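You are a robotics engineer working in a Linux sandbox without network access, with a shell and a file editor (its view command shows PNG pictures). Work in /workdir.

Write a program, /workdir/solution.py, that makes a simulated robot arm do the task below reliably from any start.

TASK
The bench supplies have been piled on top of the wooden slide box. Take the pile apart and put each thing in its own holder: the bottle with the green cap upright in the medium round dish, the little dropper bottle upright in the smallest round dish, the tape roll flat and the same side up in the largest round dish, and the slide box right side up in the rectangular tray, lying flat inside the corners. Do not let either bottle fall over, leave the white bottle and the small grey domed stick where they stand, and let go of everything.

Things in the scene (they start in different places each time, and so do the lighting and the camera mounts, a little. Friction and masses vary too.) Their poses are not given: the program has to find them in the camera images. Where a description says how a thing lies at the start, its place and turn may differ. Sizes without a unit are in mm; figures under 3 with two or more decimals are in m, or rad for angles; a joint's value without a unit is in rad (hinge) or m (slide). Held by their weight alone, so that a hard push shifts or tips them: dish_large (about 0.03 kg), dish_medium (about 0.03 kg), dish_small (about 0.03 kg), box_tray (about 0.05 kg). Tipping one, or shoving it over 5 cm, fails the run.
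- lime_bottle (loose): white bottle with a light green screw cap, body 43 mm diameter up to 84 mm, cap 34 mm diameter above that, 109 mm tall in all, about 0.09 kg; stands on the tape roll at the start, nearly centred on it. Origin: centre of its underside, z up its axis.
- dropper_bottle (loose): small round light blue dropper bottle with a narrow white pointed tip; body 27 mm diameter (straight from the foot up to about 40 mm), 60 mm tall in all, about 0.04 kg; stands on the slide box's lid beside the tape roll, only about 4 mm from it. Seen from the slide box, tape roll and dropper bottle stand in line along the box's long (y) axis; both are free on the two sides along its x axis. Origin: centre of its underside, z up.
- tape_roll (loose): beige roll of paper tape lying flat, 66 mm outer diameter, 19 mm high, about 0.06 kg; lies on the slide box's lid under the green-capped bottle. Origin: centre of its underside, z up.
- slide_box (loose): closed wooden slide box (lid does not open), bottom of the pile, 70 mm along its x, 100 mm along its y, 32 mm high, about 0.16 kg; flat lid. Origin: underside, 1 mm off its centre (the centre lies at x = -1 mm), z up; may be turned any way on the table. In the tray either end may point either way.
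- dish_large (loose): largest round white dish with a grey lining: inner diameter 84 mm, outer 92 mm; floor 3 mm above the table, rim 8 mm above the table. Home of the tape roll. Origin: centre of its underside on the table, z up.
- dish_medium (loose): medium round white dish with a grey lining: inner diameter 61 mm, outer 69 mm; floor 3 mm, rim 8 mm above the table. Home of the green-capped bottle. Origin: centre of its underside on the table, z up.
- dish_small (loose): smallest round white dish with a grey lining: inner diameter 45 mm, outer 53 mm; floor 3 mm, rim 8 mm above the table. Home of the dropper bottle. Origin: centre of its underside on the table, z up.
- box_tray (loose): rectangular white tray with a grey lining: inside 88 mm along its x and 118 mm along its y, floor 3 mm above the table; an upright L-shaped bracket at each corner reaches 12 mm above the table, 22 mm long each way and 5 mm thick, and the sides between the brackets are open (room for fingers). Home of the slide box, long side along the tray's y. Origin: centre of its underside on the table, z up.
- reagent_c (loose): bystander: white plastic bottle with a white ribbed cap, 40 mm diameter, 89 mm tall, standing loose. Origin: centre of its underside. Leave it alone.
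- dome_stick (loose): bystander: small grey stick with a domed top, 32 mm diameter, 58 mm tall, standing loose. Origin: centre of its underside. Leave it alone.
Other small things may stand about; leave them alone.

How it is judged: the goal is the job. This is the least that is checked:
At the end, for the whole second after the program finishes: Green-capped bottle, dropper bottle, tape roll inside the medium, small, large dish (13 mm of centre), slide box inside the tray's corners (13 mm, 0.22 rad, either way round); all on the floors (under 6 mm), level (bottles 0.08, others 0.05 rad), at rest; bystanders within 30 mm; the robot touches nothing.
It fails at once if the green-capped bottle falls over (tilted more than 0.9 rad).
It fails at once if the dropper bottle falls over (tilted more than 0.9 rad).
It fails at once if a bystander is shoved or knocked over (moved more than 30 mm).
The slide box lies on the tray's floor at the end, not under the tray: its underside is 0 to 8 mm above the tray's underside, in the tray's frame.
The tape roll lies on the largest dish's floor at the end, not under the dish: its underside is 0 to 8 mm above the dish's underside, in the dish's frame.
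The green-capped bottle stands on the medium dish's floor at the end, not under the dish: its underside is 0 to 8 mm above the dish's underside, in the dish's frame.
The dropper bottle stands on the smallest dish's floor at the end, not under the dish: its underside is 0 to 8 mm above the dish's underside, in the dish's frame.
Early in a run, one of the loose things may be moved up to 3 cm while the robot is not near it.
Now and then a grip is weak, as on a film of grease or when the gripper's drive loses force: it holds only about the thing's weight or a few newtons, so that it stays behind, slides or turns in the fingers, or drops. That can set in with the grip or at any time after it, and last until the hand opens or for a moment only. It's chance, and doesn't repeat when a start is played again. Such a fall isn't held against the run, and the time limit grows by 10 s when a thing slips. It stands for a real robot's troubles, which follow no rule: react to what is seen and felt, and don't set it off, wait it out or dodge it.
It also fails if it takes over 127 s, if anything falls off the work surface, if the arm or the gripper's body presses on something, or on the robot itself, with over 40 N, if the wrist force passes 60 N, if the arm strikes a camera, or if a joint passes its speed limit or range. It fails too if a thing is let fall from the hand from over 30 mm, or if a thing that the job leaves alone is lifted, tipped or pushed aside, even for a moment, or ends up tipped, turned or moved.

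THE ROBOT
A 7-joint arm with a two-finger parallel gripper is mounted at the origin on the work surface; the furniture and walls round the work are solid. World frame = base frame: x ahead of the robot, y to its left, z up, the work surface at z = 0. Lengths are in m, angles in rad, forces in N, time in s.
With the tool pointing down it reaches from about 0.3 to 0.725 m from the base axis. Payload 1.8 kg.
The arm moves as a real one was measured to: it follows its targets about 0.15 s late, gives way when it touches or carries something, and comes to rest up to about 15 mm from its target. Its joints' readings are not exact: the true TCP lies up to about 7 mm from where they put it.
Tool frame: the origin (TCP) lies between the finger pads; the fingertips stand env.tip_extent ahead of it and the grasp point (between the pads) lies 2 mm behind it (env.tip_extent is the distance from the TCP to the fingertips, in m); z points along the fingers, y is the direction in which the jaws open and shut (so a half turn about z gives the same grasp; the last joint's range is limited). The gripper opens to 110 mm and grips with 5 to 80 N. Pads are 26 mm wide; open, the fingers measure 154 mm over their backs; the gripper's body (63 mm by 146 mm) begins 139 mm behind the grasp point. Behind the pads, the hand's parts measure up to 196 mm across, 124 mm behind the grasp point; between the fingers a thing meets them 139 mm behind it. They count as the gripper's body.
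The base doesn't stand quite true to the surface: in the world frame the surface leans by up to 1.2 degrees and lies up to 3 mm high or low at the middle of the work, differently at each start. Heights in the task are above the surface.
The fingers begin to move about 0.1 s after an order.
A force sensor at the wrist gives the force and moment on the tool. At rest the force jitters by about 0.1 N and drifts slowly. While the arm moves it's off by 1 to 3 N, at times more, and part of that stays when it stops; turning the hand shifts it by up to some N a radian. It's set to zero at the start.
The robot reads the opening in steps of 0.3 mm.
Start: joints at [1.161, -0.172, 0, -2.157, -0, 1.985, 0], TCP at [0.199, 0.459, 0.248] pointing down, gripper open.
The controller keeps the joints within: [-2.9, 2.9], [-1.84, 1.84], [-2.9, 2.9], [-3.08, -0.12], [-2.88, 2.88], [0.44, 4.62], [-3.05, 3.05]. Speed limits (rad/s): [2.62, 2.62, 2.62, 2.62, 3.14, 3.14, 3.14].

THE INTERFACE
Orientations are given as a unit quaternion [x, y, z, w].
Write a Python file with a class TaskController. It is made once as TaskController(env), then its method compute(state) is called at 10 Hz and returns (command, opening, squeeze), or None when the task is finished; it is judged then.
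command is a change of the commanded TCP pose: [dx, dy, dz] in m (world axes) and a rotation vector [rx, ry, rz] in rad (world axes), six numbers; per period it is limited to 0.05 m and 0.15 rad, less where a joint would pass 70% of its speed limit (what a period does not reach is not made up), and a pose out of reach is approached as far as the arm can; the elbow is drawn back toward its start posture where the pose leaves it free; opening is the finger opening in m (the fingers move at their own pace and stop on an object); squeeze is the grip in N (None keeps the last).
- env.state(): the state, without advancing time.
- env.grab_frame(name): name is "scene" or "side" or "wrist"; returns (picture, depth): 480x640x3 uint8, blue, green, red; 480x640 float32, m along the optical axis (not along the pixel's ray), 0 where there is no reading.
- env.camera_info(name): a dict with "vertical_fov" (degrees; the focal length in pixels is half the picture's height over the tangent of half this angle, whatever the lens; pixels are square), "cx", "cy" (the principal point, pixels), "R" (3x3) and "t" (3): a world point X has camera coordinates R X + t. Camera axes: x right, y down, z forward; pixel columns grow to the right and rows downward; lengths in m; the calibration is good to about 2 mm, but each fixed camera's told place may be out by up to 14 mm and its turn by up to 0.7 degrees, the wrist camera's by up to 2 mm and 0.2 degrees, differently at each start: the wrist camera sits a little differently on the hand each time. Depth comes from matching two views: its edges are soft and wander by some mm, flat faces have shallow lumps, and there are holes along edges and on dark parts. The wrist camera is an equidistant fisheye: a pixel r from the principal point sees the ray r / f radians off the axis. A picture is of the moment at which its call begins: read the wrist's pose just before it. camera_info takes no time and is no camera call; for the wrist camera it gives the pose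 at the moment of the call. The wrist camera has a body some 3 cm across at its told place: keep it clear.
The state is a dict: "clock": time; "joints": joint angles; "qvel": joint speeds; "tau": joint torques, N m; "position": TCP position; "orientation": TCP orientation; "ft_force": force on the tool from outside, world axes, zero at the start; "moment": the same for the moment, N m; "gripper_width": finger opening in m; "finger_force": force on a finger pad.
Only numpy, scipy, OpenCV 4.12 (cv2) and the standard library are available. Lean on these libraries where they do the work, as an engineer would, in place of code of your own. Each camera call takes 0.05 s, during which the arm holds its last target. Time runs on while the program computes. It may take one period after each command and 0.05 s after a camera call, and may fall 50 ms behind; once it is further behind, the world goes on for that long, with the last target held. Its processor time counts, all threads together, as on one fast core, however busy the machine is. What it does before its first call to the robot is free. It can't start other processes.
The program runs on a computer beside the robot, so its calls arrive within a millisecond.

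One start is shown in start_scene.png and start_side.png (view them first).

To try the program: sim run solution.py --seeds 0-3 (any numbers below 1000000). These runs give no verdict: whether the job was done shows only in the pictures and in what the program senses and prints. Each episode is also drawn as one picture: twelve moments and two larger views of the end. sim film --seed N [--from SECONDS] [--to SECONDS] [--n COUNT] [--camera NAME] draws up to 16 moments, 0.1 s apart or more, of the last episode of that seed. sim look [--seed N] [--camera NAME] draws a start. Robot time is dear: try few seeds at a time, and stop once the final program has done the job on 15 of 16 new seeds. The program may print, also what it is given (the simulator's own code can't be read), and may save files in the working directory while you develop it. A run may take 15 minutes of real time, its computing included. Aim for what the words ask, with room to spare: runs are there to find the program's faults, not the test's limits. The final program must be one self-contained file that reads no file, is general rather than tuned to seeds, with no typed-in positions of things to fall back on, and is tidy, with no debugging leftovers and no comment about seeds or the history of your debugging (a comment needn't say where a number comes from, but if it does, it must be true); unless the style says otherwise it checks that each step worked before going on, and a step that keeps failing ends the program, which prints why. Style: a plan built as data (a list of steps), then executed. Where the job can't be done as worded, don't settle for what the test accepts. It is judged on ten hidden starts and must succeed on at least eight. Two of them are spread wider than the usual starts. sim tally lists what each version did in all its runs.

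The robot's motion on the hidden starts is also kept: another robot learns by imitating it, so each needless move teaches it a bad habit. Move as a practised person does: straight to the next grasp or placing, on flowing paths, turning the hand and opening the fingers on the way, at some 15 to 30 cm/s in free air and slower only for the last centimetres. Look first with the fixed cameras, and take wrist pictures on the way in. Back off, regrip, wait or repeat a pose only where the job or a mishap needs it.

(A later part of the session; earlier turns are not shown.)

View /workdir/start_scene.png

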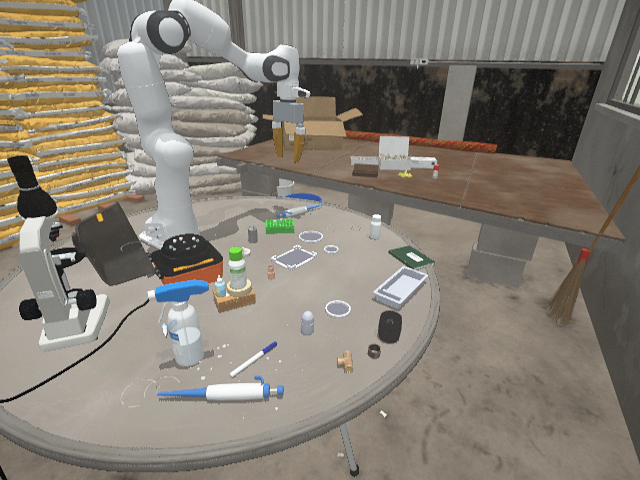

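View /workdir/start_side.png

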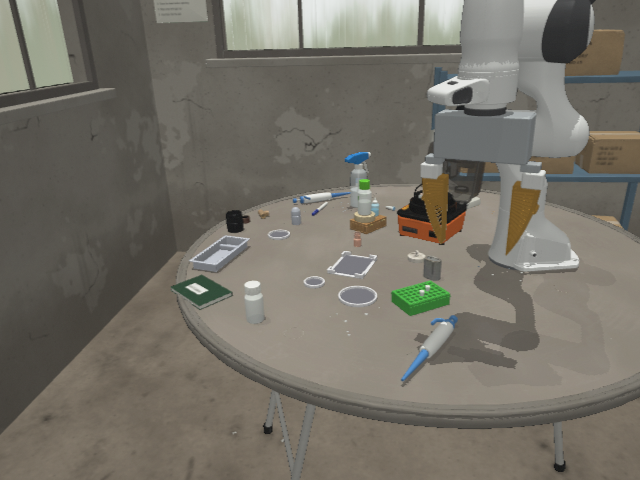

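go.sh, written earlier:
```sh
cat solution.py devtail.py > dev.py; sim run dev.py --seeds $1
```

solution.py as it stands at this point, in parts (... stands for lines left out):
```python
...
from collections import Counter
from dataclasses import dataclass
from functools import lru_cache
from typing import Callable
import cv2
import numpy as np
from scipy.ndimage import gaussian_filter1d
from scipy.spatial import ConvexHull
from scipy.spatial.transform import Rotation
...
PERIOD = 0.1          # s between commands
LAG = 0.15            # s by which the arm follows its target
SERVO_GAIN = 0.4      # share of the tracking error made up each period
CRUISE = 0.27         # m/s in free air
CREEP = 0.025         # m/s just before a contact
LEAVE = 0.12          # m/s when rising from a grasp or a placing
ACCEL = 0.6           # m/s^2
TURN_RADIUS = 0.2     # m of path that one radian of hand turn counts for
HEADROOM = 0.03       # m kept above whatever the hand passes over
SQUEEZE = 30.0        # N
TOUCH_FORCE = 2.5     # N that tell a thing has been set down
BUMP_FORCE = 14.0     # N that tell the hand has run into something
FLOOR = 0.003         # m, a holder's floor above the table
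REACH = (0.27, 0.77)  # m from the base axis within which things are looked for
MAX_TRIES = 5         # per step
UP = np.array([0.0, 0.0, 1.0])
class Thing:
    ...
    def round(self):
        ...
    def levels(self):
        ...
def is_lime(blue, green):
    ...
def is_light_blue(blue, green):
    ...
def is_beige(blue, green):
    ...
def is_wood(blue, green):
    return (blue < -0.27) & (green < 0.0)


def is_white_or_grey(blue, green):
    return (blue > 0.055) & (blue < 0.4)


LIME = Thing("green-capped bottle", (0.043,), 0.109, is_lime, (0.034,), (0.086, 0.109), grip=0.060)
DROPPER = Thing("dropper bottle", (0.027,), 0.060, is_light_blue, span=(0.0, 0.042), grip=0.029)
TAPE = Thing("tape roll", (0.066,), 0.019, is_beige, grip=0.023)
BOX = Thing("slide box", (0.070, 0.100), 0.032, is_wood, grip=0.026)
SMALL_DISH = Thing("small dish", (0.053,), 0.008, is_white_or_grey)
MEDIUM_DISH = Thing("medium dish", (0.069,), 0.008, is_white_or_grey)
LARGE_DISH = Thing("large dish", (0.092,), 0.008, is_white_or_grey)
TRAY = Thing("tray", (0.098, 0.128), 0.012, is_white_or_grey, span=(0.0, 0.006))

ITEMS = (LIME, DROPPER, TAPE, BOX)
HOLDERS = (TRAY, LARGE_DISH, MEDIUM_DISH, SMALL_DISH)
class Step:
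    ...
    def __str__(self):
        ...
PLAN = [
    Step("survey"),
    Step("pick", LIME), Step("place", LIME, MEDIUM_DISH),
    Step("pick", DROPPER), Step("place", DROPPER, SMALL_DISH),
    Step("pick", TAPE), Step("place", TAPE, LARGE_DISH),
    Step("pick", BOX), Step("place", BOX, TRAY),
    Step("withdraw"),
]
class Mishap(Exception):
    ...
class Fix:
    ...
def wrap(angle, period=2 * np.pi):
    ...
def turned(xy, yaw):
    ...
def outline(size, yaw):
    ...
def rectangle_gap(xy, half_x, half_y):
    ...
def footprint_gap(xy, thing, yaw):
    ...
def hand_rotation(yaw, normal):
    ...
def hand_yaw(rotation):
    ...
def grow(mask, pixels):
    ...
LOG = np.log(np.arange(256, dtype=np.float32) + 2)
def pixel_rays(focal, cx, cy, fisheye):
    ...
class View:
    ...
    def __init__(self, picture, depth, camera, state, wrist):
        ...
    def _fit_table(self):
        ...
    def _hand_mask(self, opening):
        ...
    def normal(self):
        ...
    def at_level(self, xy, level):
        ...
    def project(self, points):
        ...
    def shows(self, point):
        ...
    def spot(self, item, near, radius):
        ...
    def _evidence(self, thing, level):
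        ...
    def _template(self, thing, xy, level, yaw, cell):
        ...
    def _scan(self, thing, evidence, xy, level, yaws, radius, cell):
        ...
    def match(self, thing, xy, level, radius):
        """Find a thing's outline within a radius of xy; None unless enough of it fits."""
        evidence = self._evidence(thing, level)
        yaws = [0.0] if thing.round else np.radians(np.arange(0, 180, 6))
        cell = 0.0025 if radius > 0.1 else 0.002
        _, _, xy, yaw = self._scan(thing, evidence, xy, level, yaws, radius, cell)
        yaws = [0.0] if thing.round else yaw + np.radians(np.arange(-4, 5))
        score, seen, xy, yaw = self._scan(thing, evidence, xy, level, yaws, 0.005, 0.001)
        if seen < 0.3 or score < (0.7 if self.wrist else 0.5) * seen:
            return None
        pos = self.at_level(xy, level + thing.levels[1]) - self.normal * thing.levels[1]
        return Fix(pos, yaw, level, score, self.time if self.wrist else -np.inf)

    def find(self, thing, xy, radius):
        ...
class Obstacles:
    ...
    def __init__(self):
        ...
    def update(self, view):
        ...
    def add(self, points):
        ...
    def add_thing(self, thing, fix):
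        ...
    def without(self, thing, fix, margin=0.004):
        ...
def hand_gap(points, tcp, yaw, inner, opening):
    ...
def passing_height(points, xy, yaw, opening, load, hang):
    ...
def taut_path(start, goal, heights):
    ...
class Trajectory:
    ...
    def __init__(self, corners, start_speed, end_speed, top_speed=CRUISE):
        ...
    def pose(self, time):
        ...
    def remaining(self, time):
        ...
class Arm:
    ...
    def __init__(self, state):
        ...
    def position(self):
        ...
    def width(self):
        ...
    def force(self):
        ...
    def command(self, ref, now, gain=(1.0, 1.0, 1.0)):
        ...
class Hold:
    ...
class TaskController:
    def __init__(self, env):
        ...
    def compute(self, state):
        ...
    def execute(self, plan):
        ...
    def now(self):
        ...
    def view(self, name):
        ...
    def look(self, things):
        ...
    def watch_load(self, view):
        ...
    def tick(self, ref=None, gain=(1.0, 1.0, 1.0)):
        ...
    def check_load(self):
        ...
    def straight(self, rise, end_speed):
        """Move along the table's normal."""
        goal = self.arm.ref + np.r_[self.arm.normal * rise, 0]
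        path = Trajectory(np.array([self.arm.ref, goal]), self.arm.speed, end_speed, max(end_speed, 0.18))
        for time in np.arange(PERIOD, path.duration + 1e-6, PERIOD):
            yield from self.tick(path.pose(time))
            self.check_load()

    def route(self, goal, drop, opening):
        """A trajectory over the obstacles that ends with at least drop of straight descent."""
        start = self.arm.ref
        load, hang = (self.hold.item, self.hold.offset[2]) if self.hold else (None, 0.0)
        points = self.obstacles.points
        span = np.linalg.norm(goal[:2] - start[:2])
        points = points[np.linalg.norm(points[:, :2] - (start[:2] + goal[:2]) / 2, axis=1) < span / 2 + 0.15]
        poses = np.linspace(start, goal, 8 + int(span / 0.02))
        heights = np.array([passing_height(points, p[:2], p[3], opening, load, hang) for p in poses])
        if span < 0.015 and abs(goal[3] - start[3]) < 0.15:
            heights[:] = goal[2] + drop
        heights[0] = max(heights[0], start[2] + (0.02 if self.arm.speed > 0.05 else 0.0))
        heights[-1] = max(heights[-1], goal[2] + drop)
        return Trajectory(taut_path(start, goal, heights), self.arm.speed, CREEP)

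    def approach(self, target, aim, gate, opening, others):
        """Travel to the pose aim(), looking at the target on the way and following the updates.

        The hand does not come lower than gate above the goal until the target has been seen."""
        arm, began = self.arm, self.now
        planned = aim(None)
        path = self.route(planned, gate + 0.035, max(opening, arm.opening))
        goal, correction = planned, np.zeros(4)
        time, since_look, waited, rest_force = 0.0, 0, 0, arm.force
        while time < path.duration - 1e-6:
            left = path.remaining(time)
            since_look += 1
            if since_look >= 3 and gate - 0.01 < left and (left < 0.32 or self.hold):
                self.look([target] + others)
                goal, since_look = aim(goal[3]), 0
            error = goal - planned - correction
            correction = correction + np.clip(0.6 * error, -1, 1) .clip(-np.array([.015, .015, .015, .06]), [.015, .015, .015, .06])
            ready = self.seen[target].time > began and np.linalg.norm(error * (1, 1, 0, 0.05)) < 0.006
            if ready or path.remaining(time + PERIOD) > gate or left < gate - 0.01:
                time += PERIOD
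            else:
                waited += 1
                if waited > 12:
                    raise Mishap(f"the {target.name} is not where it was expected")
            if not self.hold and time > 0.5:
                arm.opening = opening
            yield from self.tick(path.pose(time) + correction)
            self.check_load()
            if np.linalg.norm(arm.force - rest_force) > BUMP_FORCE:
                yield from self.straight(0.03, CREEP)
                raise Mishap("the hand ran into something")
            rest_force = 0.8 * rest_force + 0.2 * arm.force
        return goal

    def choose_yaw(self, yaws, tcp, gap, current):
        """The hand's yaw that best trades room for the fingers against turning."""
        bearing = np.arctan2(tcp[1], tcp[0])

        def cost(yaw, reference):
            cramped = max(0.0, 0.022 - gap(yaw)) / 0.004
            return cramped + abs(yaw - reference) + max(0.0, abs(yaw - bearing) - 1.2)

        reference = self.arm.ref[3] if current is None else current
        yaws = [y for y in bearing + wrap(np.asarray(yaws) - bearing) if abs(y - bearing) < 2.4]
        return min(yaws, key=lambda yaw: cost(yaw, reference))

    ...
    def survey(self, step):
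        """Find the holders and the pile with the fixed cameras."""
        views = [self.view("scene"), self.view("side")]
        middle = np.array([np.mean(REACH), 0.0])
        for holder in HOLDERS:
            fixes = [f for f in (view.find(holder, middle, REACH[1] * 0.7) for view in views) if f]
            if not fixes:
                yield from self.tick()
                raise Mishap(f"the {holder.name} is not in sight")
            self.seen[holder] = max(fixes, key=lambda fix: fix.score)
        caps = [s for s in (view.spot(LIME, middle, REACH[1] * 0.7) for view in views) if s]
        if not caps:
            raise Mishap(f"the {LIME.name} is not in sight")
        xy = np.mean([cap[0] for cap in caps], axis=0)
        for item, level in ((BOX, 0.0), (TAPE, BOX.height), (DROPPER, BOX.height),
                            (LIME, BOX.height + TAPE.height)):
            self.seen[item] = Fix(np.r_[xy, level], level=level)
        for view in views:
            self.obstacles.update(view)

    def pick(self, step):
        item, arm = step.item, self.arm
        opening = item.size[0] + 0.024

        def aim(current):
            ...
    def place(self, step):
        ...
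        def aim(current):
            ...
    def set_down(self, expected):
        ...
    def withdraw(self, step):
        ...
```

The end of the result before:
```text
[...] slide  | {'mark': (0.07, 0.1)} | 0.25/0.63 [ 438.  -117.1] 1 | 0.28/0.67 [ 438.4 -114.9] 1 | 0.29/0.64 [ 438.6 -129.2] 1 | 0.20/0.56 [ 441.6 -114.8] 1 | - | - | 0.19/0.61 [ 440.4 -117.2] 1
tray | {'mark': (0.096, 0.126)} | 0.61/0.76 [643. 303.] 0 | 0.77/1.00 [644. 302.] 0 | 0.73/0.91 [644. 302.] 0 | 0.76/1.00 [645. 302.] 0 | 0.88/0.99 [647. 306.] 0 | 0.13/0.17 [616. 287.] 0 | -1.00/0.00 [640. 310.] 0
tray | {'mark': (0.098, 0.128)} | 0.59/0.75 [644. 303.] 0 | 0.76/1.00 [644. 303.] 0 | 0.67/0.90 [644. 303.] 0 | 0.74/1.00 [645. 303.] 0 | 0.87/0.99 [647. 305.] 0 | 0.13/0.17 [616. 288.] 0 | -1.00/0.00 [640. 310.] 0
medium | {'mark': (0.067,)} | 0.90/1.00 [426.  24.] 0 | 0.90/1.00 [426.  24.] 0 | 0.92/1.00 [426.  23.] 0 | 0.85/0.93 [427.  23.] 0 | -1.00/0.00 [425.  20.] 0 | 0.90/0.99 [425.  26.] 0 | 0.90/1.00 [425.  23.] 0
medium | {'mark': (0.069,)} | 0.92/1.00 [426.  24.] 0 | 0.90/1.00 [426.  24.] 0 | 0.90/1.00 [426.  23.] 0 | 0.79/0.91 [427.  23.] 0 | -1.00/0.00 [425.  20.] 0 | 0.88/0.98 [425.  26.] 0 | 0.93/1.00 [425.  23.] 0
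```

```bash
cd /workdir; python3 - <<'E'
s=open('solution.py').read()
def R(a,b):
    global s
    assert s.count(a)==1,a
    s=s.replace(a,b)
R("(0.034,), (0.086, 0.109)","(0.030,), (0.089, 0.109)")
R("is_light_blue, span=(0.0, 0.042)","is_light_blue, (0.025,), (0.025, 0.042)")
R("0.019, is_beige,","0.019, is_beige, (0.065,),")
R("0.032, is_wood,","0.032, is_wood, (0.066, 0.098),")
R("(0.7 if self.wrist else 0.5)","(0.6 if self.wrist else 0.5)")
R("""    def route(self, goal, drop, opening):""","""    def route(self, goal, rise, drop, opening):""")
R("start[2] + (0.02 if self.arm.speed > 0.05 else 0.0))","start[2] + rise)")
a=s.index("        planned = aim(None)"); b=s.index("            ready = self.seen")
s=s[:a]+'''        goal = planned = aim(None)
        drop, widest = gate + 0.035, max(opening, arm.opening)
        path = self.route(planned, 0.02 if arm.speed > 0.05 else 0.0, drop, widest)
        correction = np.zeros(4)
        time, since_look, waited, rest_force = 0.0, 0, 0, arm.force
        while time < path.duration - 1e-6:
            left = path.remaining(time)
            since_look += 1
            if since_look >= 3 and gate - 0.01 < left and (left < 0.42 or self.hold):
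                self.look([target] + others)
                goal, since_look = aim(goal[3]), 0
                if abs(goal[3] - planned[3]) > 0.2 or np.linalg.norm(goal[:3] - planned[:3]) > 0.02:
                    planned, correction, time = goal, np.zeros(4), 0.0
                    path = self.route(planned, 0.0, drop, widest)
                    left = path.remaining(time)
            error = goal - planned - correction
            correction = correction + 0.6 * error
'''+s[b:]
R("""        return min(yaws, key=lambda yaw: cost(yaw, reference))
""","""        best = min(yaws, key=lambda yaw: cost(yaw, reference))
        same = min(yaws, key=lambda yaw: abs(yaw - reference))
        if current is not None and gap(same) > min(0.01, gap(best) - 0.003):
            return same
        return best
""")
R("""        for view in views:
            self.obstacles.update(view)
""","""        for view in views:
            self.obstacles.update(view)
            cap, dropper = view.spot(LIME, xy, 0.04), view.spot(DROPPER, xy, 0.09)
            if cap and dropper:
                line = dropper[0] - cap[0]
                self.seen[DROPPER].pos[:2] = xy + line
                self.seen[BOX].yaw = np.arctan2(line[1], line[0])
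""")
open('solution.py','w').write(s)
E
sh go.sh 0; cat log/2e*/log.txt | cut -c1-150 | grep -v cpu| tail -n +25|head -300
```

```text
seed 0: ran (33.29 s, 0.64 s of it while the program computed)
  peaks (forces smoothed over 0.04 s; joint_speed as a share of its limit): {'wrist_N': 6.49, 'joint_speed': 0.36}
  printed:
    LOG log/2e53c2
    8.1 placed green-capped bottle off 3.3 lvl 2.4 dyaw 0.000
    16.2 placed dropper bottle off 5.1 lvl 0.7 dyaw 0.000
    23.1 placed tape roll off 0.8 lvl 3.4 dyaw 0.000
    31.3 placed slide box off 5.4 lvl 3.7 dyaw -0.017
    Everything is in its holder.
seed 0 drawn, picture: /workdir/pics/film_18_0.png
1 run
2.19 ref [348.2  94.3 230.7] 1.16 err [-15.4  37.6   2.3] tilt [ 7. -9. -0.] F [-1.5  1.5 -0.4] w 66.9 ff 0.0
  FRAME 3 wrist 2.19
    SEE green-capped bottle OLD [ 429.9 -104.3   51. ] yaw 0.00 lvl 51.0 sc 0.00
    SEE medium dish new [424.4  26.8   6.5] yaw 0.00 lvl 0.0 sc 0.42
    SEE dropper bottle OLD [ 441.1 -146.2   32. ] yaw 0.00 lvl 32.0 sc 0.00
2.34 ref [358.4  69.5 229.6] 1.16 err [-12.5  24.5   0.5] tilt [11. -5. -3.] F [ 1.4 -0.7 -0.1] w 66.9 ff 0.0
2.44 ref [368.5  44.7 228.5] 1.16 err [-18.1  31.6  -0.1] tilt [12. -4. -0.] F [-0.2  2.1 -1.6] w 66.9 ff 0.0
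2.54 ref [378.7  19.9 227.5] 1.16 err [-22.6  35.7   0.2] tilt [12. -5.  3.] F [-2.6  0.9  0. ] w 66.9 ff 0.0
  FRAME 4 wrist 2.54
    SEE green-capped bottle OLD [ 429.9 -104.3   51. ] yaw 0.00 lvl 51.0 sc 0.00
    SEE medium dish new [425.4  25.9   6.6] yaw 0.00 lvl 0.0 sc 0.84
    SEE dropper bottle OLD [ 441.1 -146.2   32. ] yaw 0.00 lvl 32.0 sc 0.00
2.69 ref [388.9  -4.9 226.4] 1.16 err [-21.8  25.5   2.3] tilt [19. -6.  1.] F [-0.4 -1.6 -0.3] w 66.9 ff 0.0
2.79 ref [399.  -29.7 225.3] 1.16 err [-25.9  33.6   3.8] tilt [20. -5.  3.] F [-0.2  1.3 -1.1] w 66.9 ff 0.0
2.89 ref [409.2 -54.5 224.2] 1.16 err [-26.7  38.5   4.7] tilt [19. -7.  4.] F [-0.5 -0.5  1. ] w 66.9 ff 0.0
  FRAME 5 wrist 2.89
    SEE green-capped bottle OLD [ 429.9 -104.3   51. ] yaw 0.00 lvl 51.0 sc 0.00
    SEE medium dish new [425.4  24.    6.7] yaw 0.00 lvl 0.0 sc 0.92
    SEE dropper bottle OLD [ 441.1 -146.2   32. ] yaw 0.00 lvl 32.0 sc 0.00
3.04 ref [418.2 -76.5 222.7] 1.16 err [-19.5  24.5   4.1] tilt [14. -9.  3.] F [ 0.1 -1.8  1.5] w 66.9 ff 0.0
3.14 ref [424.8 -92.5 218.4] 1.16 err [-17.9  22.4   6.3] tilt [ 3. -7.  5.] F [-0.2  0.3  0.3] w 66.9 ff 0.0
3.24 ref [ 428.3 -101.1  208.9] 1.16 err [-13.   13.6  13.1] tilt [-8. -7.  8.] F [ 0.8 -1.   1.1] w 66.9 ff 0.0
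  FRAME 6 wrist 3.24
    SEE green-capped bottle new [ 427.6 -103.8   55.8] yaw 0.00 lvl 50.6 sc 0.87
    SEE medium dish new [425.4  23.1   6.7] yaw 0.00 lvl 0.0 sc 0.93
    SEE dropper bottle OLD [ 441.1 -146.2   32. ] yaw 0.00 lvl 32.0 sc 0.00
3.39 ref [ 428.4 -104.2  194.6] 1.16 err [-4.5 -0.4 17. ] tilt [-16.   0.   8.] F [-0.4 -1.9  0.7] w 66.9 ff 0.0
3.49 ref [ 428.  -104.6  174. ] 1.16 err [-1.5 -2.3 27.8] tilt [-17.   9.   9.] F [0.2 0.6 0.2] w 66.9 ff 0.0
3.59 ref [ 427.8 -104.5  157.1] 1.16 err [ 1.2 -2.  30.2] tilt [-14.  15.   8.] F [-0.   0.6  1.2] w 66.9 ff 0.0
3.69 ref [ 427.7 -104.5  144.4] 1.16 err [ 1.4 -1.5 22.8] tilt [-12.  20.   7.] F [ 0.  -0.9  0.1] w 66.9 ff 0.0
3.79 ref [ 427.7 -104.5  134.9] 1.16 err [ 0.4 -1.5 13.5] tilt [-11.  23.   5.] F [-0.  -0.8 -0.7] w 66.9 ff 0.0
3.89 ref [ 427.7 -104.5  127.8] 1.16 err [ 0.2 -1.8  7.3] tilt [-10.  22.   3.] F [ 0.4  0.2 -1.8] w 66.9 ff 0.0
3.99 ref [ 427.7 -104.5  122.6] 1.16 err [ 0.7 -1.9  4.5] tilt [-8. 17.  1.] F [-0.1  0.9 -0.1] w 66.9 ff 0.0
4.09 ref [ 427.7 -104.5  118.7] 1.16 err [ 1.2 -1.6  4.1] tilt [-4.  9. -0.] F [ 0.2 -0.2 -0.3] w 66.9 ff 0.0
4.19 ref [ 427.7 -104.5  115.7] 1.16 err [ 1.4 -1.   4.8] tilt [-0.  1. -1.] F [ 0.1 -0.4  0. ] w 66.9 ff 0.0
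4.29 ref [ 427.7 -104.5  115.7] 1.16 err [ 1.2 -0.3  3.2] tilt [ 3. -5. -2.] F [-0.2  0.1 -0.1] w 66.9 ff 0.0
4.39 ref [ 427.7 -104.5  115.7] 1.16 err [0.7 0.4 2.1] tilt [ 4. -8. -2.] F [-0.5  0.2 -0.5] w 66.9 ff 0.0
4.49 ref [ 427.7 -104.5  115.7] 1.16 err [0.3 1.  1.9] tilt [ 5. -8. -1.] F [-0.1  0.3 -0.3] w 66.9 ff 0.0
4.59 ref [ 427.7 -104.5  115.7] 1.16 err [0.1 1.5 2.2] tilt [ 4. -8. -0.] F [ 0.2  0.1 -0.3] w 51.0 ff 0.0
4.69 ref [ 427.7 -104.5  115.7] 1.16 err [-0.   1.8  2.3] tilt [ 4. -9. -0.] F [-0.1 -0.1 -0.1] w 40.5 ff 30.0
4.79 ref [ 427.7 -104.5  115.7] 1.16 err [-0.2  1.8  2.3] tilt [ 4. -9. -0.] F [-0.   0.  -0.3] w 40.5 ff 30.0
4.89 ref [ 427.7 -104.5  119.3] 1.16 err [-0.2  1.8 -1.2] tilt [ 5. -9.  0.] F [ 0.2  0.1 -0.5] w 40.5 ff 30.0
4.99 ref [ 427.7 -104.7  129.2] 1.16 err [ -0.2   1.6 -10.9] tilt [ 3. -9.  0.] F [ 0.1 -0.  -1.4] w 40.5 ff 30.0
5.09 ref [ 427.7 -104.8  143.7] 1.16 err [  0.9   0.7 -23.9] tilt [ -0. -11.  -0.] F [-1.2  0.4 -2.9] w 40.5 ff 30.0
  FRAME 7 wrist 5.09
    HOLD [-1.8 -0.6 62.7] tw 0.000 
STEP place [green-capped bottle] [medium dish]
5.24 ref [ 427.7 -103.9  160.9] 1.16 err [  9.1  -2.8 -29.5] tilt [ -7. -28.   0.] F [ 0.9 -1.2 -1.1] w 40.5 ff 30.0
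5.34 ref [427.7 -99.7 174.1] 1.16 err [ 11.2  -7.  -30.5] tilt [ -6. -29.   2.] F [ 0.2 -0.3 -1.8] w 40.5 ff 30.0
  FRAME 8 wrist 5.34
    SEE medium dish new [426.4  22.2   6.6] yaw 0.00 lvl 0.0 sc 0.91
    SEE dropper bottle OLD [ 441.1 -146.2   32. ] yaw 0.00 lvl 32.0 sc 0.00
    HOLD [-1.9 -2.6 62.6] tw 0.000 
5.49 ref [429.3 -91.6 178.5] 1.16 err [  9.1 -11.3 -10.6] tilt [ -4. -26.  11.] F [-0.  -1.   1.4] w 40.5 ff 30.0
5.59 ref [429.9 -76.4 175.7] 1.16 err [  6.2 -20.4   2.3] tilt [  1. -24.  20.] F [-1.1 -0.6  1.2] w 40.5 ff 30.0
5.69 ref [430.  -55.6 168.3] 1.16 err [  3.2 -29.   13.2] tilt [  6. -15.  27.] F [ 0.  -1.2  1.9] w 40.5 ff 30.0
  FRAME 9 wrist 5.69
    SEE medium dish new [425.4  23.3   6.8] yaw 0.00 lvl 0.0 sc 0.92
    SEE dropper bottle OLD [ 441.1 -146.2   32. ] yaw 0.00 lvl 32.0 sc 0.00
    HOLD [-2.5 -0.9 62.7] tw 0.000 
5.84 ref [428.5 -28.9 159. ] 1.16 err [  0.5 -27.8  17.1] tilt [ 6.  3. 29.] F [ 1.2 -0.3 -1.3] w 40.5 ff 30.0
5.94 ref [427.8  -3.9 149.2] 1.16 err [ -4.9 -34.6  19.6] tilt [ 6. 20. 26.] F [ 1.6 -1.2  0.4] w 40.5 ff 30.0
6.04 ref [427.4  13.5 138.1] 1.16 err [-10.1 -28.3  21.7] tilt [ 5. 34. 24.] F [ 0.9 -0.5  0.2] w 40.5 ff 30.0
  FRAME 10 wrist 6.04
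    SEE medium dish new [426.4  24.4   6.7] yaw 0.00 lvl 0.0 sc 0.89
    SEE dropper bottle OLD [ 441.1 -146.2   32. ] yaw 0.00 lvl 32.0 sc 0.00
    HOLD [-0.4  4.2 62.6] tw 0.000 
6.19 ref [424.6  22.3 123.2] 1.16 err [-9.2 -5.8 20.4] tilt [-1. 35. 22.] F [-0.7  2.1 -0.8] w 40.5 ff 30.0
6.29 ref [423.4  24.7 109.6] 1.16 err [-7.8 -1.9 23.4] tilt [-2. 32. 17.] F [-1.1 -0.1  0.5] w 40.5 ff 30.0
6.39 ref [423.   25.3  99.4] 1.16 err [-7.2 -1.4 19.9] tilt [-1. 26. 10.] F [-0.3 -0.2 -1.1] w 40.5 ff 30.0
  FRAME 11 wrist 6.39
    SEE medium dish new [426.4  24.5   6.4] yaw 0.00 lvl 0.0 sc 0.55
    SEE dropper bottle OLD [ 441.1 -146.2   32. ] yaw 0.00 lvl 32.0 sc 0.00
    HOLD [-0.2  3.  62.6] tw 0.000 
6.54 ref [423.4  25.1  91.7] 1.16 err [-6.6 -0.7  8. ] tilt [-1. 18.  4.] F [-1.4 -0.8 -2.2] w 40.5 ff 30.0
6.64 ref [423.5  25.   86.1] 1.16 err [-3.8 -0.6  6.6] tilt [-0. 11.  1.] F [ 0.2 -0.1 -1.1] w 40.5 ff 30.0
6.74 ref [423.6  24.9  82. ] 1.16 err [-0.4 -0.7  5.8] tilt [ 1.  3. -3.] F [-0.  -0.1 -0.7] w 40.5 ff 30.0
6.84 ref [423.6  24.9  79. ] 1.16 err [ 1.8 -0.7  4.6] tilt [ 1. -3. -5.] F [ 0.5 -0.2 -0.8] w 40.5 ff 30.0
6.94 ref [423.6  25.   76.5] 1.16 err [ 2.8 -0.7  4. ] tilt [ 2. -5. -6.] F [ 0.   0.2 -0.8] w 40.5 ff 30.0
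7.04 ref [423.6  25.   74. ] 1.16 err [ 2.7 -0.5  4.1] tilt [ 1. -6. -6.] F [ 0.1 -0.2 -0.8] w 40.5 ff 30.0
7.14 ref [423.6  25.   71.5] 1.16 err [ 1.9 -0.   4.5] tilt [ 1. -5. -5.] F [-0.1  0.5 -0. ] w 40.5 ff 30.0
7.24 ref [423.6  25.1  69. ] 1.16 err [0.6 0.4 4.8] tilt [ 0. -3. -4.] F [ 0.3  0.5 -1.5] w 40.5 ff 30.0
7.34 ref [423.6  25.1  66.5] 1.16 err [-0.4  0.5  5. ] tilt [-0. -1. -3.] F [ 0.5 -0.3 -0.9] w 40.5 ff 30.0
7.44 ref [423.6  25.1  64. ] 1.16 err [-0.2  0.3  7. ] tilt [-0. -2. -4.] F [-1.2  0.1  3.8] w 40.5 ff 30.0
7.54 ref [423.6  25.1  70. ] 1.16 err [-0.2  0.3  1. ] tilt [-0. -2. -5.] F [-1.4  0.2  5.5] w 40.5 ff 30.0
7.64 ref [423.6  25.1  70. ] 1.16 err [-0.2  0.3  1. ] tilt [-0. -2. -5.] F [-1.3  0.1  4.7] w 40.5 ff 30.0
7.74 ref [423.6  25.1  70. ] 1.16 err [-0.1  0.2  1. ] tilt [-1. -2. -5.] F [ 0.3  0.3 -0.1] w 55.6 ff 0.0
7.84 ref [423.6  25.1  73.1] 1.16 err [-0.1  0.1 -2.1] tilt [-1. -2. -5.] F [ 0.1  0.2 -0.1] w 58.6 ff 0.0
7.94 ref [423.6  25.   81.7] 1.16 err [ -0.1   0.1 -10.7] tilt [-1. -2. -5.] F [ 0.1  0.3 -0. ] w 58.9 ff 0.0
8.04 ref [423.6  24.8  95. ] 1.16 err [  1.8   0.2 -22.3] tilt [-1. -6. -5.] F [-0.7  0.3 -1.4] w 58.9 ff 0.0
  FRAME 12 wrist 8.04
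    SEE green-capped bottle new [423.1  24.3   8.4] yaw 0.00 lvl 2.4 sc 0.87
    SEE medium dish new [426.4  23.6   6. ] yaw 0.00 lvl 0.0 sc 0.49
STEP pick [dropper bottle]
8.19 ref [423.6  24.8 110.6] 1.16 err [ 10.1   0.6 -26. ] tilt [  1. -27.  -6.] F [ 0.1  1.1 -0. ] w 58.9 ff 0.0
8.29 ref [423.6  24.4 131.5] 1.16 err [ 11.4   1.3 -35.2] tilt [  3. -30.  -7.] F [ 0.8  0.1 -2.2] w 58.9 ff 0.1
  FRAME 13 wrist 8.29
    SEE dropper bottle OLD [ 441.1 -146.2   32. ] yaw 0.00 lvl 32.0 sc 0.00
    SEE small dish OLD [457.4 349.7  -9.6] yaw 0.00 lvl 0.0 sc 0.82
    SEE tape roll new [431.4 -99.6  37.1] yaw 0.00 lvl 32.4 sc 0.31
8.44 ref [423.9  21.9 149.2] 1.17 err [ 10.9   4.4 -24.7] tilt [  6. -26. -14.] F [-0.6 -0.6  0.7] w 58.9 ff 0.0
8.54 ref [424.6  14.9 159.2] 1.19 err [  8.5  10.7 -16.5] tilt [  9. -25. -37.] F [ 0.2  0.5 -0.1] w 58.9 ff 0.0
8.64 ref [426.    1.8 163.6] 1.23 err [ 4.2 20.7 -5.5] tilt [ 11. -20. -72.] F [-0.1 -1.   0.6] w 58.9 ff 0.0
  FRAME 14 wrist 8.64
    SEE dropper bottle OLD [ 441.1 -146.2   32. ] yaw 0.00 lvl 32.0 sc 0.00
    SEE small dish OLD [457.4 349.7  -9.6] yaw 0.00 lvl 0.0 sc 0.82
    SEE tape roll new [431.1 -99.9  37.6] yaw 0.00 lvl 32.4 sc 0.55
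8.79 ref [427.9 -17.  164.2] 1.29 err [-1.6 25.9  5.3] tilt [ 15. -13. -96.] F [0.9 0.5 1.2] w 58.9 ff 0.0
8.89 ref [430.2 -39.3 163.4] 1.36 err [-5.4 34.6  5.8] tilt [  13.   -8. -126.] F [-0.7  0.2 -0. ] w 52.2 ff 0.0
8.99 ref [432.4 -61.8 161.7] 1.43 err [-8.5 36.4  5.7] tilt [  10.   -5. -137.] F [-1.1 -0.6  1.9] w 51.3 ff 0.0
  FRAME 15 wrist 8.99
    SEE dropper bottle new [ 443.3 -153.3   34.3] yaw 0.00 lvl 29.5 sc 0.39
    SEE small dish OLD [457.4 349.7  -9.6] yaw 0.00 lvl 0.0 sc 0.82
    SEE tape roll new [ 430.3 -100.1   37.9] yaw 0.00 lvl 32.4 sc 0.56
9.14 ref [436.1 -88.5 161.1] 1.49 err [-11.7  28.    3.6] tilt [   9.   -1. -118.] F [ 0.2 -1.7  0.9] w 51.0 ff 0.0
9.24 ref [ 438.9 -112.5  159.5] 1.56 err [-12.4  34.6   3.9] tilt [   6.    2. -128.] F [-0.4  1.5 -1. ] w 51.0 ff 0.0
9.34 ref [ 441.  -131.8  157. ] 1.62 err [-11.4  32.9   5.8] tilt [   3.    3. -117.] F [0.3 1.1 0.1] w 51.0 ff 0.0
  FRAME 16 wrist 9.34
    SEE dropper bottle new [ 443.2 -152.    34.8] yaw 0.00 lvl 29.9 sc 0.69
    SEE small dish OLD [457.4 349.7  -9.6] yaw 0.00 lvl 0.0 sc 0.82
    SEE tape roll new [ 429.8 -101.9   37.9] yaw 0.00 lvl 32.5 sc 0.80
9.49 ref [ 442.3 -143.9  151.2] 1.66 err [-9.7 13.4  8.6] tilt [  1.   8. -71.] F [-2.2 -2.   1.2] w 51.0 ff 0.0
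9.59 ref [ 443.  -150.   139.6] 1.68 err [-9.8  9.6 16. ] tilt [ -0.  17. -48.] F [ 0.7 -1.1  1.6] w 51.0 ff 0.0
9.69 ref [ 443.2 -152.   120.9] 1.68 err [-8.7  5.8 27. ] tilt [ -4.  22. -15.] F [-0.4 -0.4  1. ] w 51.0 ff 0.0
  FRAME 17 wrist 9.69
    SEE dropper bottle new [ 442.4 -151.2   34.3] yaw 0.00 lvl 29.7 sc 0.69
    SEE small dish OLD [457.4 349.7  -9.6] yaw 0.00 lvl 0.0 sc 0.82
    SEE tape roll new [ 430.1 -102.6   37.7] yaw 0.00 lvl 32.6 sc 0.85
9.84 ref [ 442.7 -151.6  120.7] 1.79 err [-4.7 -1.4  6.7] tilt [-15.  30. -84.] F [-1.1  0.1 -0.2] w 51.0 ff 0.0
9.94 ref [ 442.6 -151.6  103.9] 1.83 err [-2.8 -3.3 12.8] tilt [-20.  35. -74.] F [-1.5  0.9 -1.8] w 51.0 ff 0.0
10.04 ref [ 442.5 -151.5   91.4] 1.85 err [ 0.2 -3.7 17.6] tilt [-19.  27. -36.] F [-0.4  1.1  0.7] w 51.0 ff 0.0
10.14 ref [ 442.5 -151.5   82.1] 1.85 err [ 0.6 -3.1 15. ] tilt [-13.  18. -10.] F [-0.7  0.8 -1.2] w 51.0 ff 0.0
10.24 ref [ 442.5 -151.5   75.2] 1.86 err [-0.4 -2.4  9.6] tilt [-8. 13.  5.] F [-3.1  1.2  0. ] w 51.0 ff 0.0
10.34 ref [ 442.5 -151.5   70.1] 1.86 err [-0.4 -1.5  5.5] tilt [-4.  7. 12.] F [-1.6 -0.6 -1.3] w 51.0 ff 0.0
10.44 ref [ 442.5 -151.5   66.2] 1.86 err [ 0.3 -0.6  3.8] tilt [-1.  1. 14.] F [-1.6  0.8 -0.4] w 51.0 ff 0.0
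10.54 ref [ 442.5 -151.5   63.3] 1.86 err [1.2 0.2 3.8] tilt [ 1. -4. 12.] F [-0.7 -0.4  0. ] w 51.0 ff 0.0
10.64 ref [ 442.5 -151.5   63.3] 1.86 err [1.6 0.7 2.4] tilt [ 3. -7.  9.] F [-1.  -0.8 -0.1] w 51.0 ff 0.0
10.74 ref [ 442.5 -151.5   63.3] 1.86 err [1.5 0.8 2. ] tilt [ 3. -8.  7.] F [-1.1 -0.3  0.1] w 51.0 ff 0.0
10.84 ref [ 442.5 -151.5   63.3] 1.86 err [1.4 0.5 2. ] tilt [ 3. -8.  7.] F [-1.3 -0.2  0. ] w 35.0 ff 0.0
10.94 ref [ 442.5 -151.5   63.3] 1.86 err [1.3 0.4 1.9] tilt [ 3. -8.  6.] F [-1.1 -0.1  0.3] w 24.3 ff 30.0
11.04 ref [ 442.5 -151.5   63.3] 1.86 err [1.3 0.4 2. ] tilt [ 3. -8.  6.] F [-1.3 -0.1  0.1] w 24.3 ff 30.0
11.14 ref [ 442.5 -151.5   66.8] 1.86 err [ 1.3  0.4 -1.6] tilt [ 3. -8.  7.] F [-1.4 -0.2 -0. ] w 24.3 ff 30.0
11.24 ref [ 442.5 -151.6   76.7] 1.86 err [  1.3   0.5 -11.4] tilt [ 3. -8.  7.] F [-1.2 -0.1 -0.3] w 24.3 ff 30.0
11.34 ref [ 442.5 -151.7   91.3] 1.86 err [  2.2   0.4 -24.8] tilt [  2. -10.   7.] F [-2.1  0.2 -2. ] w 24.3 ff 30.0
  FRAME 18 wrist 11.34
    HOLD [-1.1  1.1 31.2] tw 0.000 
STEP place [dropper bottle] [small dish]
11.49 ref [ 442.6 -147.3  108.2] 1.86 err [  9.6  -5.4 -28.9] tilt [ -0. -31.   7.] F [-1.1  0.1 -3. ] w 24.3 ff 30.0
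11.59 ref [ 442.9 -135.9  123.1] 1.86 err [ 11.3 -14.5 -30.8] tilt [  4. -35.  10.] F [-2.  -0.8 -1.2] w 24.3 ff 30.0
  FRAME 19 wrist 11.59
    SEE small dish OLD [457.4 349.7  -9.6] yaw 0.00 lvl 0.0 sc 0.82
    SEE tape roll new [ 431.  -102.3   37.5] yaw 0.00 lvl 32.7 sc 0.89
    HOLD [-1.1  1.1 31.2] tw 0.000 
11.74 ref [ 443.5 -115.4  135.7] 1.86 err [ 11.2 -21.  -18. ] tilt [ 13. -33.  11.] F [ 0.1 -3.1  0.9] w 24.3 ff 30.0
11.84 ref [444.1 -91.1 147.9] 1.86 err [  8.6 -31.5 -16.7] tilt [ 15. -29.  10.] F [-2.2 -3.   0.3] w 24.3 ff 30.0
11.94 ref [444.8 -66.7 159.9] 1.86 err [  6.3 -34.4 -16.8] tilt [ 16. -20.  10.] F [ 0.5 -2.3 -0.7] w 24.3 ff 30.0
  FRAME 20 wrist 11.94
    SEE small dish OLD [457.4 349.7  -9.6] yaw 0.00 lvl 0.0 sc 0.82
    SEE tape roll new [ 431.3 -102.2   37.9] yaw 0.00 lvl 32.6 sc 0.56
    HOLD [-1.1  1.1 31.2] tw 0.000 
12.09 ref [445.5 -42.  171.2] 1.86 err [  4.4 -20.9 -11.2] tilt [ 10. -14.  13.] F [ 0.1  2.3 -0.5] w 24.3 ff 30.0
12.19 ref [446.2 -15.8 178.3] 1.86 err [  1.9 -30.4 -10. ] tilt [  5. -12.  12.] F [-1.4 -1.7 -0.1] w 24.3 ff 30.0
12.29 ref [446.9  11.3 180. ] 1.86 err [ -0.1 -39.   -4.2] tilt [-1. -9. 11.] F [-1.2 -1.1 -0.8] w 24.3 ff 30.0
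  FRAME 21 wrist 12.29
    SEE small dish OLD [457.4 349.7  -9.6] yaw 0.00 lvl 0.0 sc 0.82
    SEE tape roll OLD [ 431.3 -102.2   37.9] yaw 0.00 lvl 32.6 sc 0.56
    HOLD [-0.5  0.4 30.9] tw 0.000 
12.44 ref [448.1  38.3 179. ] 1.86 err [ -1.6 -30.5   3.3] tilt [-14.  -9.  14.] F [-2.8  2.3  1.4] w 24.3 ff 30.0
12.54 ref [449.   65.  174.8] 1.86 err [ -3.4 -38.5   7.4] tilt [-16.  -8.  12.] F [-0.7  0.5  0.6] w 24.3 ff 30.0
12.64 ref [449.8  91.3 167.7] 1.86 err [ -6.5 -42.5  12.8] tilt [-14.  -5.  10.] F [-2.1 -0.4  0.7] w 24.3 ff 30.0
  FRAME 22 wrist 12.64
    SEE small dish OLD [457.4 349.7  -9.6] yaw 0.00 lvl 0.0 sc 0.82
    SEE tape roll OLD [ 431.3 -102.2   37.9] yaw 0.00 lvl 32.6 sc 0.56
    HOLD [-0.5  0.4 30.9] tw 0.000 
12.79 ref [450.5 117.3 160.1] 1.86 err [-13.  -31.2  13.6] tilt [-16.  10.  10.] F [-2.9  2.5 -0.6] w 24.3 ff 30.0
12.89 ref [451.2 143.4 152.3] 1.86 err [-15.  -39.9  15.7] tilt [-16.  17.   8.] F [-2.3 -1.5 -0.5] w 24.3 ff 30.0
12.99 ref [452.  169.5 144.6] 1.86 err [-13.7 -44.8  16.4] tilt [-14.  16.   5.] F [-1.3 -3.  -0.1] w 24.3 ff 30.0
  FRAME 23 wrist 12.99
    SEE small dish new [473.4 356.7  10.6] yaw 0.00 lvl 0.0 sc 0.70
    SEE tape roll OLD [ 431.3 -102.2   37.9] yaw 0.00 lvl 32.6 sc 0.56
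    HOLD [-0.6  2.3 31.1] tw 0.000 
13.14 ref [454.7 196.4 139.9] 1.86 err [-14.1 -33.    8.6] tilt [-10.  14.   5.] F [-1.   0.1 -0.7] w 24.3 ff 30.0
13.24 ref [457.5 223.4 135.1] 1.86 err [-14.7 -39.8   7.7] tilt [-4. 15.  2.] F [-1.5 -0.6 -1.8] w 24.3 ff 30.0
13.34 ref [460.2 250.3 130.4] 1.86 err [-13.5 -42.4   9.4] tilt [ 5. 12. -3.] F [ 0.3 -1.8 -0.2] w 24.3 ff 30.0
  FRAME 24 wrist 13.34
    SEE small dish new [473.4 356.8  10.6] yaw 0.00 lvl 0.0 sc 0.86
    SEE tape roll OLD [ 431.3 -102.2   37.9] yaw 0.00 lvl 32.6 sc 0.56
    HOLD [-1.4  1.9 31. ] tw 0.000 
13.49 ref [463.  277.9 125.5] 1.86 err [-12.3 -28.8   9.2] tilt [15. 11. -5.] F [-2.8  2.2 -0.7] w 24.3 ff 30.0
13.59 ref [465.8 305.  120.7] 1.86 err [-12.3 -36.9   9.7] tilt [14. 12. -6.] F [-1.  -1.1 -1.8] w 24.3 ff 30.0
13.69 ref [468.3 329.3 115.6] 1.86 err [-10.6 -39.1  10.8] tilt [13.  9. -7.] F [-0.9 -0.3 -0.4] w 24.3 ff 30.0
  FRAME 25 wrist 13.69
    SEE small dish new [473.5 357.9  10.6] yaw 0.00 lvl 0.0 sc 0.88
    SEE tape roll OLD [ 431.3 -102.2   37.9] yaw 0.00 lvl 32.6 sc 0.56
    HOLD [-1.4  1.  31. ] tw 0.000 
13.84 ref [470.5 346.8 108.1] 1.86 err [ -8.3 -19.4  10.9] tilt [13.  7. -5.] F [-2.6  1.3  0.6] w 24.3 ff 30.0
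13.94 ref [471.6 355.4  95.3] 1.86 err [ -6.8 -13.1  16.7] tilt [10.  9. -5.] F [-2.3  0.6  0.2] w 24.3 ff 30.0
14.04 ref [471.9 357.8  81.7] 1.86 err [-4.4 -5.7 20.8] tilt [ 6. 12. -5.] F [-1.3  1.6  0.8] w 24.3 ff 30.0
  FRAME 26 wrist 14.04
    SEE small dish new [474.5 357.   10.3] yaw 0.00 lvl 0.0 sc 0.52
    SEE tape roll OLD [ 431.3 -102.2   37.9] yaw 0.00 lvl 32.6 sc 0.56
    HOLD [-1.6  2.  31.1] tw 0.000 
14.19 ref [472.  357.7  71.5] 1.86 err [-1.5 -0.1  9.9] tilt [ 0. 16. -5.] F [-1.5  0.7 -1.4] w 24.3 ff 30.0
14.29 ref [472.  357.6  64. ] 1.86 err [ 0.5 -0.6  6.4] tilt [-3. 18. -5.] F [-0.9  0.3 -0.5] w 24.3 ff 30.0
14.39 ref [472.  357.6  58.4] 1.86 err [ 2.8 -1.3  4.6] tilt [-4. 15. -5.] F [-0.8 -0.9 -0.8] w 24.3 ff 30.0
14.49 ref [472.  357.5  54.4] 1.86 err [ 4.2 -0.3  4.2] tilt [-5. 10. -4.] F [-1.   0.  -0.5] w 24.3 ff 30.0
14.59 ref [472.  357.5  51.3] 1.86 err [4.5 1.7 5.1] tilt [-4.  5. -2.] F [-0.8  0.2 -0.7] w 24.3 ff 30.0
14.69 ref [472.  357.5  51.3] 1.86 err [3.8 3.2 3.4] tilt [-3.  1.  0.] F [-1.2  0.1 -0.2] w 24.3 ff 30.0
14.79 ref [472.  357.5  51.3] 1.86 err [2.8 3.5 1.2] tilt [-3. -2.  2.] F [-1.3 -0.  -0.1] w 24.3 ff 30.0
14.89 ref [472.  357.5  51.3] 1.86 err [ 2.3  2.7 -0.9] tilt [-4. -4.  3.] F [-1.5 -0.4 -0.6] w 24.3 ff 30.0
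14.99 ref [472.  357.5  51.3] 1.86 err [ 2.4  1.  -2.7] tilt [-6. -6.  1.] F [-1.6 -0.  -0.5] w 24.3 ff 30.0
15.09 ref [472.  357.6  48.8] 1.86 err [ 2.7 -0.9 -1. ] tilt [-7. -8. -0.] F [-1.6  0.3 -0.3] w 24.3 ff 30.0
15.19 ref [472.  357.6  46.3] 1.86 err [ 2.7 -2.5  1. ] tilt [-9. -9. -1.] F [-0.7  0.1  0.3] w 24.3 ff 30.0
15.29 ref [472.  357.6  43.8] 1.86 err [ 2.  -3.6  2. ] tilt [-10. -10.  -2.] F [-1.1  0.3 -0.5] w 24.3 ff 30.0
15.39 ref [472.1 357.6  41.3] 1.86 err [ 0.3 -3.8  2.5] tilt [-9. -9. -4.] F [-0.9 -0.8 -0.3] w 24.3 ff 30.0
15.49 ref [472.1 357.7  38.8] 1.86 err [-1.4 -3.3  3.4] tilt [-6. -7. -7.] F [-1.6 -0.2 -0.1] w 24.3 ff 30.0
15.59 ref [472.1 357.7  36.3] 1.86 err [-2.  -2.6  5.4] tilt [ -4.  -6. -11.] F [-1.2 -1.2  3. ] w 24.3 ff 30.0
15.69 ref [472.1 357.7  40.7] 1.86 err [-1.9 -2.2  1. ] tilt [ -1.  -5. -15.] F [-1.1 -1.1  3.1] w 24.3 ff 30.0
15.79 ref [472.1 357.7  40.7] 1.86 err [-1.7 -1.9  1. ] tilt [  0.  -5. -19.] F [-0.7 -0.6  2.5] w 24.3 ff 30.0
15.89 ref [472.1 357.7  40.7] 1.86 err [-2.  -1.4  0.9] tilt [  2.  -4. -20.] F [-0.9 -0.   0.1] w 39.6 ff 0.0
15.99 ref [472.1 357.7  43.8] 1.86 err [-2.4 -0.9 -2.4] tilt [  2.  -4. -20.] F [-1.4  0.2  0.1] w 42.7 ff 0.0
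16.09 ref [472.  357.6  52.5] 1.86 err [ -2.4  -0.5 -11. ] tilt [  3.  -3. -17.] F [-1.3 -0.  -0.2] w 43.0 ff 0.0
16.19 ref [472.  357.4  65.7] 1.86 err [  0.    1.3 -21.6] tilt [  7.  -7. -11.] F [-0.9 -0.6 -1.5] w 43.0 ff 0.0
  FRAME 27 wrist 16.19
    SEE dropper bottle new [471.6 355.9  10.7] yaw 0.00 lvl 0.7 sc 0.68
    SEE small dish new [475.5 359.1  10.1] yaw 0.00 lvl 0.0 sc 0.45
STEP pick [tape roll]
16.34 ref [472.  357.4  81.7] 1.86 err [  8.3   6.3 -23.4] tilt [ 22. -25.  -4.] F [ 0.  -0.7 -0.1] w 43.0 ff 0.0
16.44 ref [472.  357.3 103.6] 1.86 err [ 10.    7.1 -33. ] tilt [ 24. -28.  -1.] F [-2.7 -1.5 -1.4] w 43.0 ff 0.0
16.54 ref [471.8 355.7 124.7] 1.86 err [ 10.    8.3 -35.9] tilt [ 20. -25.   1.] F [-2.   0.5 -1.7] w 43.0 ff 0.0
16.64 ref [471.3 349.4 138.5] 1.86 err [  9.9  13.  -25.2] tilt [ 15. -23.   2.] F [-0.5  0.9  0.7] w 43.0 ff 0.0
16.74 ref [470.1 336.2 145.7] 1.86 err [ 8.8 21.  -9.3] tilt [ 10. -19.   2.] F [-1.   2.   1.9] w 43.0 ff 0.0
16.84 ref [468.3 315.4 149. ] 1.86 err [ 7.6 30.6  2.1] tilt [  1. -11.   2.] F [-0.2  1.4  2.1] w 43.0 ff 0.0
16.94 ref [465.9 289.3 151.1] 1.86 err [ 7.6 38.6  4.2] tilt [-8. -1.  1.] F [-0.9  0.6  0.8] w 69.1 ff 0.0
17.04 ref [463.6 262.5 153.1] 1.86 err [ 7.5 39.6 -0.9] tilt [-17.  12.   0.] F [-1.  -0.6  1.4] w 87.5 ff 0.0
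17.14 ref [461.2 235.8 155.2] 1.86 err [ 6.6 35.5 -5.9] tilt [-25.  26.  -2.] F [-0.2  1.7  0.4] w 89.6 ff 0.0
  FRAME 28 wrist 17.14
    SEE tape roll OLD [ 431.3 -102.2   37.9] yaw 0.00 lvl 32.6 sc 0.56
    SEE large dish OLD [562.4 -53.3  20.6] yaw 0.00 lvl 0.0 sc 0.75
    SEE slide box OLD [ 429.9 -104.3    0. ] yaw -1.31 lvl 0.0 sc 0.00
17.29 ref [458.8 209.1 157.2] 1.86 err [ 3.4 20.7 -5.4] tilt [-26.  34.  -4.] F [-1.6 -1.8 -0.2] w 90.0 ff 0.0
17.39 ref [456.5 182.3 159.3] 1.86 err [ 0.9 29.7 -3.5] tilt [-23.  33.  -2.] F [-1.3  1.1 -0.2] w 90.0 ff 0.0
17.49 ref [454.1 155.6 161.3] 1.86 err [-1.3 35.1 -2.7] tilt [-20.  34.  -1.] F [-0.9  2.2 -1.4] w 90.0 ff 0.0
  FRAME 29 wrist 17.49
    SEE tape roll OLD [ 431.3 -102.2   37.9] yaw 0.00 lvl 32.6 sc 0.56
    SEE large dish OLD [562.4 -53.3  20.6] yaw 0.00 lvl 0.0 sc 0.75
    SEE slide box OLD [ 429.9 -104.3    0. ] yaw -1.31 lvl 0.0 sc 0.00
17.64 ref [451.8 128.9 163.4] 1.86 err [-3.6 23.4 -1.4] tilt [-11.  35.  -4.] F [ 0.4 -0.2 -1. ] w 90.0 ff 0.0
17.74 ref [449.4 102.1 165.3] 1.86 err [-4.3 31.9 -1.3] tilt [-5. 33. -5.] F [-2.4  0.2  0. ] w 90.0 ff 0.0
17.84 ref [447.   75.4 166.7] 1.86 err [-4.4 38.4 -1.3] tilt [ 4. 33. -5.] F [-0.7  1.7  0.4] w 90.0 ff 0.0
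  FRAME 30 wrist 17.84
    SEE tape roll new [431.7 -99.7  37. ] yaw 0.00 lvl 31.4 sc 0.25
    SEE large dish new [566.4 -55.2   6.2] yaw 0.00 lvl 0.0 sc 0.50
    SEE slide box new [ 435.7 -115.1    5.3] yaw 1.85 lvl -0.1 sc 0.25
17.99 ref [444.9  50.1 166.5] 1.86 err [-4.8 27.4  0.8] tilt [ 17.  30. -10.] F [-2.1 -0.8 -0.5] w 90.0 ff 0.0
18.09 ref [442.7  23.9 166.2] 1.86 err [-4.6 35.9  2. ] tilt [20. 27. -9.] F [-2.3  0.3  0.9] w 90.0 ff 0.0
18.19 ref [440.3  -2.6 164.8] 1.86 err [-4.3 41.1  3. ] tilt [18. 25. -6.] F [-2.7 -1.  -0.7] w 90.0 ff 0.0
  FRAME 31 wrist 18.19
    SEE tape roll new [430.6 -99.3  38. ] yaw 0.00 lvl 32.5 sc 0.87
    SEE large dish new [566.4 -55.2   6. ] yaw 0.00 lvl 0.0 sc 0.49
    SEE slide box new [ 435.8 -115.2    5.7] yaw 1.85 lvl 0.4 sc 0.41
18.34 ref [437.4 -28.2 158.9] 1.86 err [-3.6 28.5  7. ] tilt [18. 19. -8.] F [-1.6 -1.8  1.6] w 90.0 ff 0.0
18.44 ref [435.  -52.  147.1] 1.86 err [-2.7 34.  16.1] tilt [18. 15. -6.] F [-2.5  1.7  1.5] w 90.0 ff 0.0
18.54 ref [432.9 -74.4 133.2] 1.86 err [-3.1 36.  23. ] tilt [16.  8. -4.] F [-2.3  0.8  2.2] w 90.0 ff 0.0
  FRAME 32 wrist 18.54
    SEE tape roll new [ 431.3 -101.1   37.8] yaw 0.00 lvl 32.6 sc 0.86
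    SEE large dish new [565.4 -57.1   5.6] yaw 0.00 lvl 0.0 sc 0.33
    SEE slide box new [ 435.6 -115.6    6.1] yaw 1.83 lvl 0.9 sc 0.60
18.69 ref [431.9 -91.5 118.4] 1.86 err [-7.5 20.9 20.7] tilt [18.  0. -4.] F [-2.  -1.8 -0.8] w 90.0 ff 0.0
18.79 ref [431.4 -98.7 102.6] 1.86 err [-7.9 15.5 25.9] tilt [17. -4. -2.] F [-1.  -0.4  2. ] w 90.0 ff 0.0
18.89 ref [ 431.3 -100.6   89.8] 1.86 err [-7.   7.7 25.5] tilt [10. -8.  2.] F [-0.8 -0.5  0.8] w 90.0 ff 0.0
  FRAME 33 wrist 18.89
    SEE tape roll new [ 430.6 -101.5   37.5] yaw 0.00 lvl 32.6 sc 0.86
    SEE large dish new [565.4 -58.    5.2] yaw 0.00 lvl 0.0 sc 0.61
    SEE slide box new [ 434.6 -116.6    5.6] yaw 1.85 lvl 0.9 sc 0.61
19.04 ref [ 430.9 -101.3   79.9] 1.86 err [-5.3  1.1 12.8] tilt [-4. -3.  9.] F [-2.3 -0.5 -0.8] w 90.0 ff 0.0
19.14 ref [ 430.7 -101.5   72.7] 1.86 err [-3.3 -0.3  9.5] tilt [-11.   1.  12.] F [-1.8 -0.9  0. ] w 90.0 ff 0.0
19.24 ref [ 430.7 -101.6   67.4] 1.86 err [-1.4 -0.5  6.6] tilt [-14.   1.  12.] F [-2.3  0.2  0. ] w 90.0 ff 0.0
19.34 ref [ 430.6 -101.6   63.4] 1.86 err [-0.  -0.3  4. ] tilt [-12.   1.  10.] F [-1.3 -0.4 -1.6] w 90.0 ff 0.0
19.44 ref [ 430.6 -101.7   60.5] 1.86 err [ 0.7 -0.3  2.7] tilt [-8.  0.  7.] F [-1.3  0.4 -0.6] w 90.0 ff 0.0
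19.54 ref [ 430.6 -101.7   60.5] 1.86 err [ 1.  -0.4  0.3] tilt [-4. -1.  3.] F [-1.1 -0.2  0.1] w 90.0 ff 0.0
19.64 ref [ 430.6 -101.7   60.5] 1.86 err [ 1.  -0.5 -0.4] tilt [ 0. -1. -1.] F [-1.4  0.5  0.1] w 74.0 ff 0.0
19.74 ref [ 430.6 -101.7   60.5] 1.86 err [ 1.3 -0.7 -0.2] tilt [ 2. -2. -2.] F [-1.2 -0.2 -0.1] w 61.7 ff 30.0
19.84 ref [ 430.6 -101.7   60.5] 1.86 err [ 1.3 -0.5 -0.1] tilt [ 2. -2. -3.] F [-1.4 -0.  -0.8] w 61.7 ff 30.0
19.94 ref [ 430.6 -101.7   64. ] 1.86 err [ 1.4 -0.2 -3.5] tilt [ 2. -3. -3.] F [-1.2 -0.  -0.4] w 61.7 ff 30.0
20.04 ref [ 430.6 -101.8   73.9] 1.86 err [  2.   -0.2 -13.1] tilt [ 2. -3. -3.] F [-1.9 -0.  -0.9] w 61.7 ff 30.0
20.14 ref [ 430.6 -101.9   88.5] 1.86 err [  5.4  -0.6 -24.9] tilt [ -0. -10.  -2.] F [-1.4 -1.1 -1.9] w 61.7 ff 30.0
  FRAME 34 wrist 20.14
    HOLD [ 1.1  0.8 23.2] tw 0.000 
STEP place [tape roll] [large dish]
20.29 ref [ 436.3 -100.1  100.6] 1.83 err [  7.4  -3.  -22.9] tilt [ -0. -28.  28.] F [-0.9  0.  -0.1] w 61.7 ff 30.0
20.39 ref [445.8 -97.  105.8] 1.78 err [  0.2  -4.9 -15.8] tilt [  3. -32.  78.] F [-1.5  0.3 -0.5] w 61.7 ff 30.0
  FRAME 35 wrist 20.39
    SEE large dish new [565.4 -57.    5.2] yaw 0.00 lvl 0.0 sc 0.73
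    SEE slide box new [ 435.8 -116.4    5.6] yaw 1.87 lvl 0.9 sc 0.42
    HOLD [ 0.8  0.3 23. ] tw 0.000 
20.54 ref [460.5 -91.8 106. ] 1.71 err [-8.2 -5.6  2. ] tilt [  4. -35. 122.] F [-1.3  0.1  1.4] w 61.7 ff 30.0
20.64 ref [478.4 -85.8 104.8] 1.61 err [-21.1  -7.2   8.8] tilt [  1. -34. 170.] F [-1.7 -1.3 -0.7] w 61.7 ff 30.0
20.74 ref [496.7 -79.8 103.4] 1.52 err [-30.   -7.3  12.8] tilt [ -4. -33. 192.] F [-4.  -0.4 -2.1] w 61.7 ff 30.0
  FRAME 36 wrist 20.74
```

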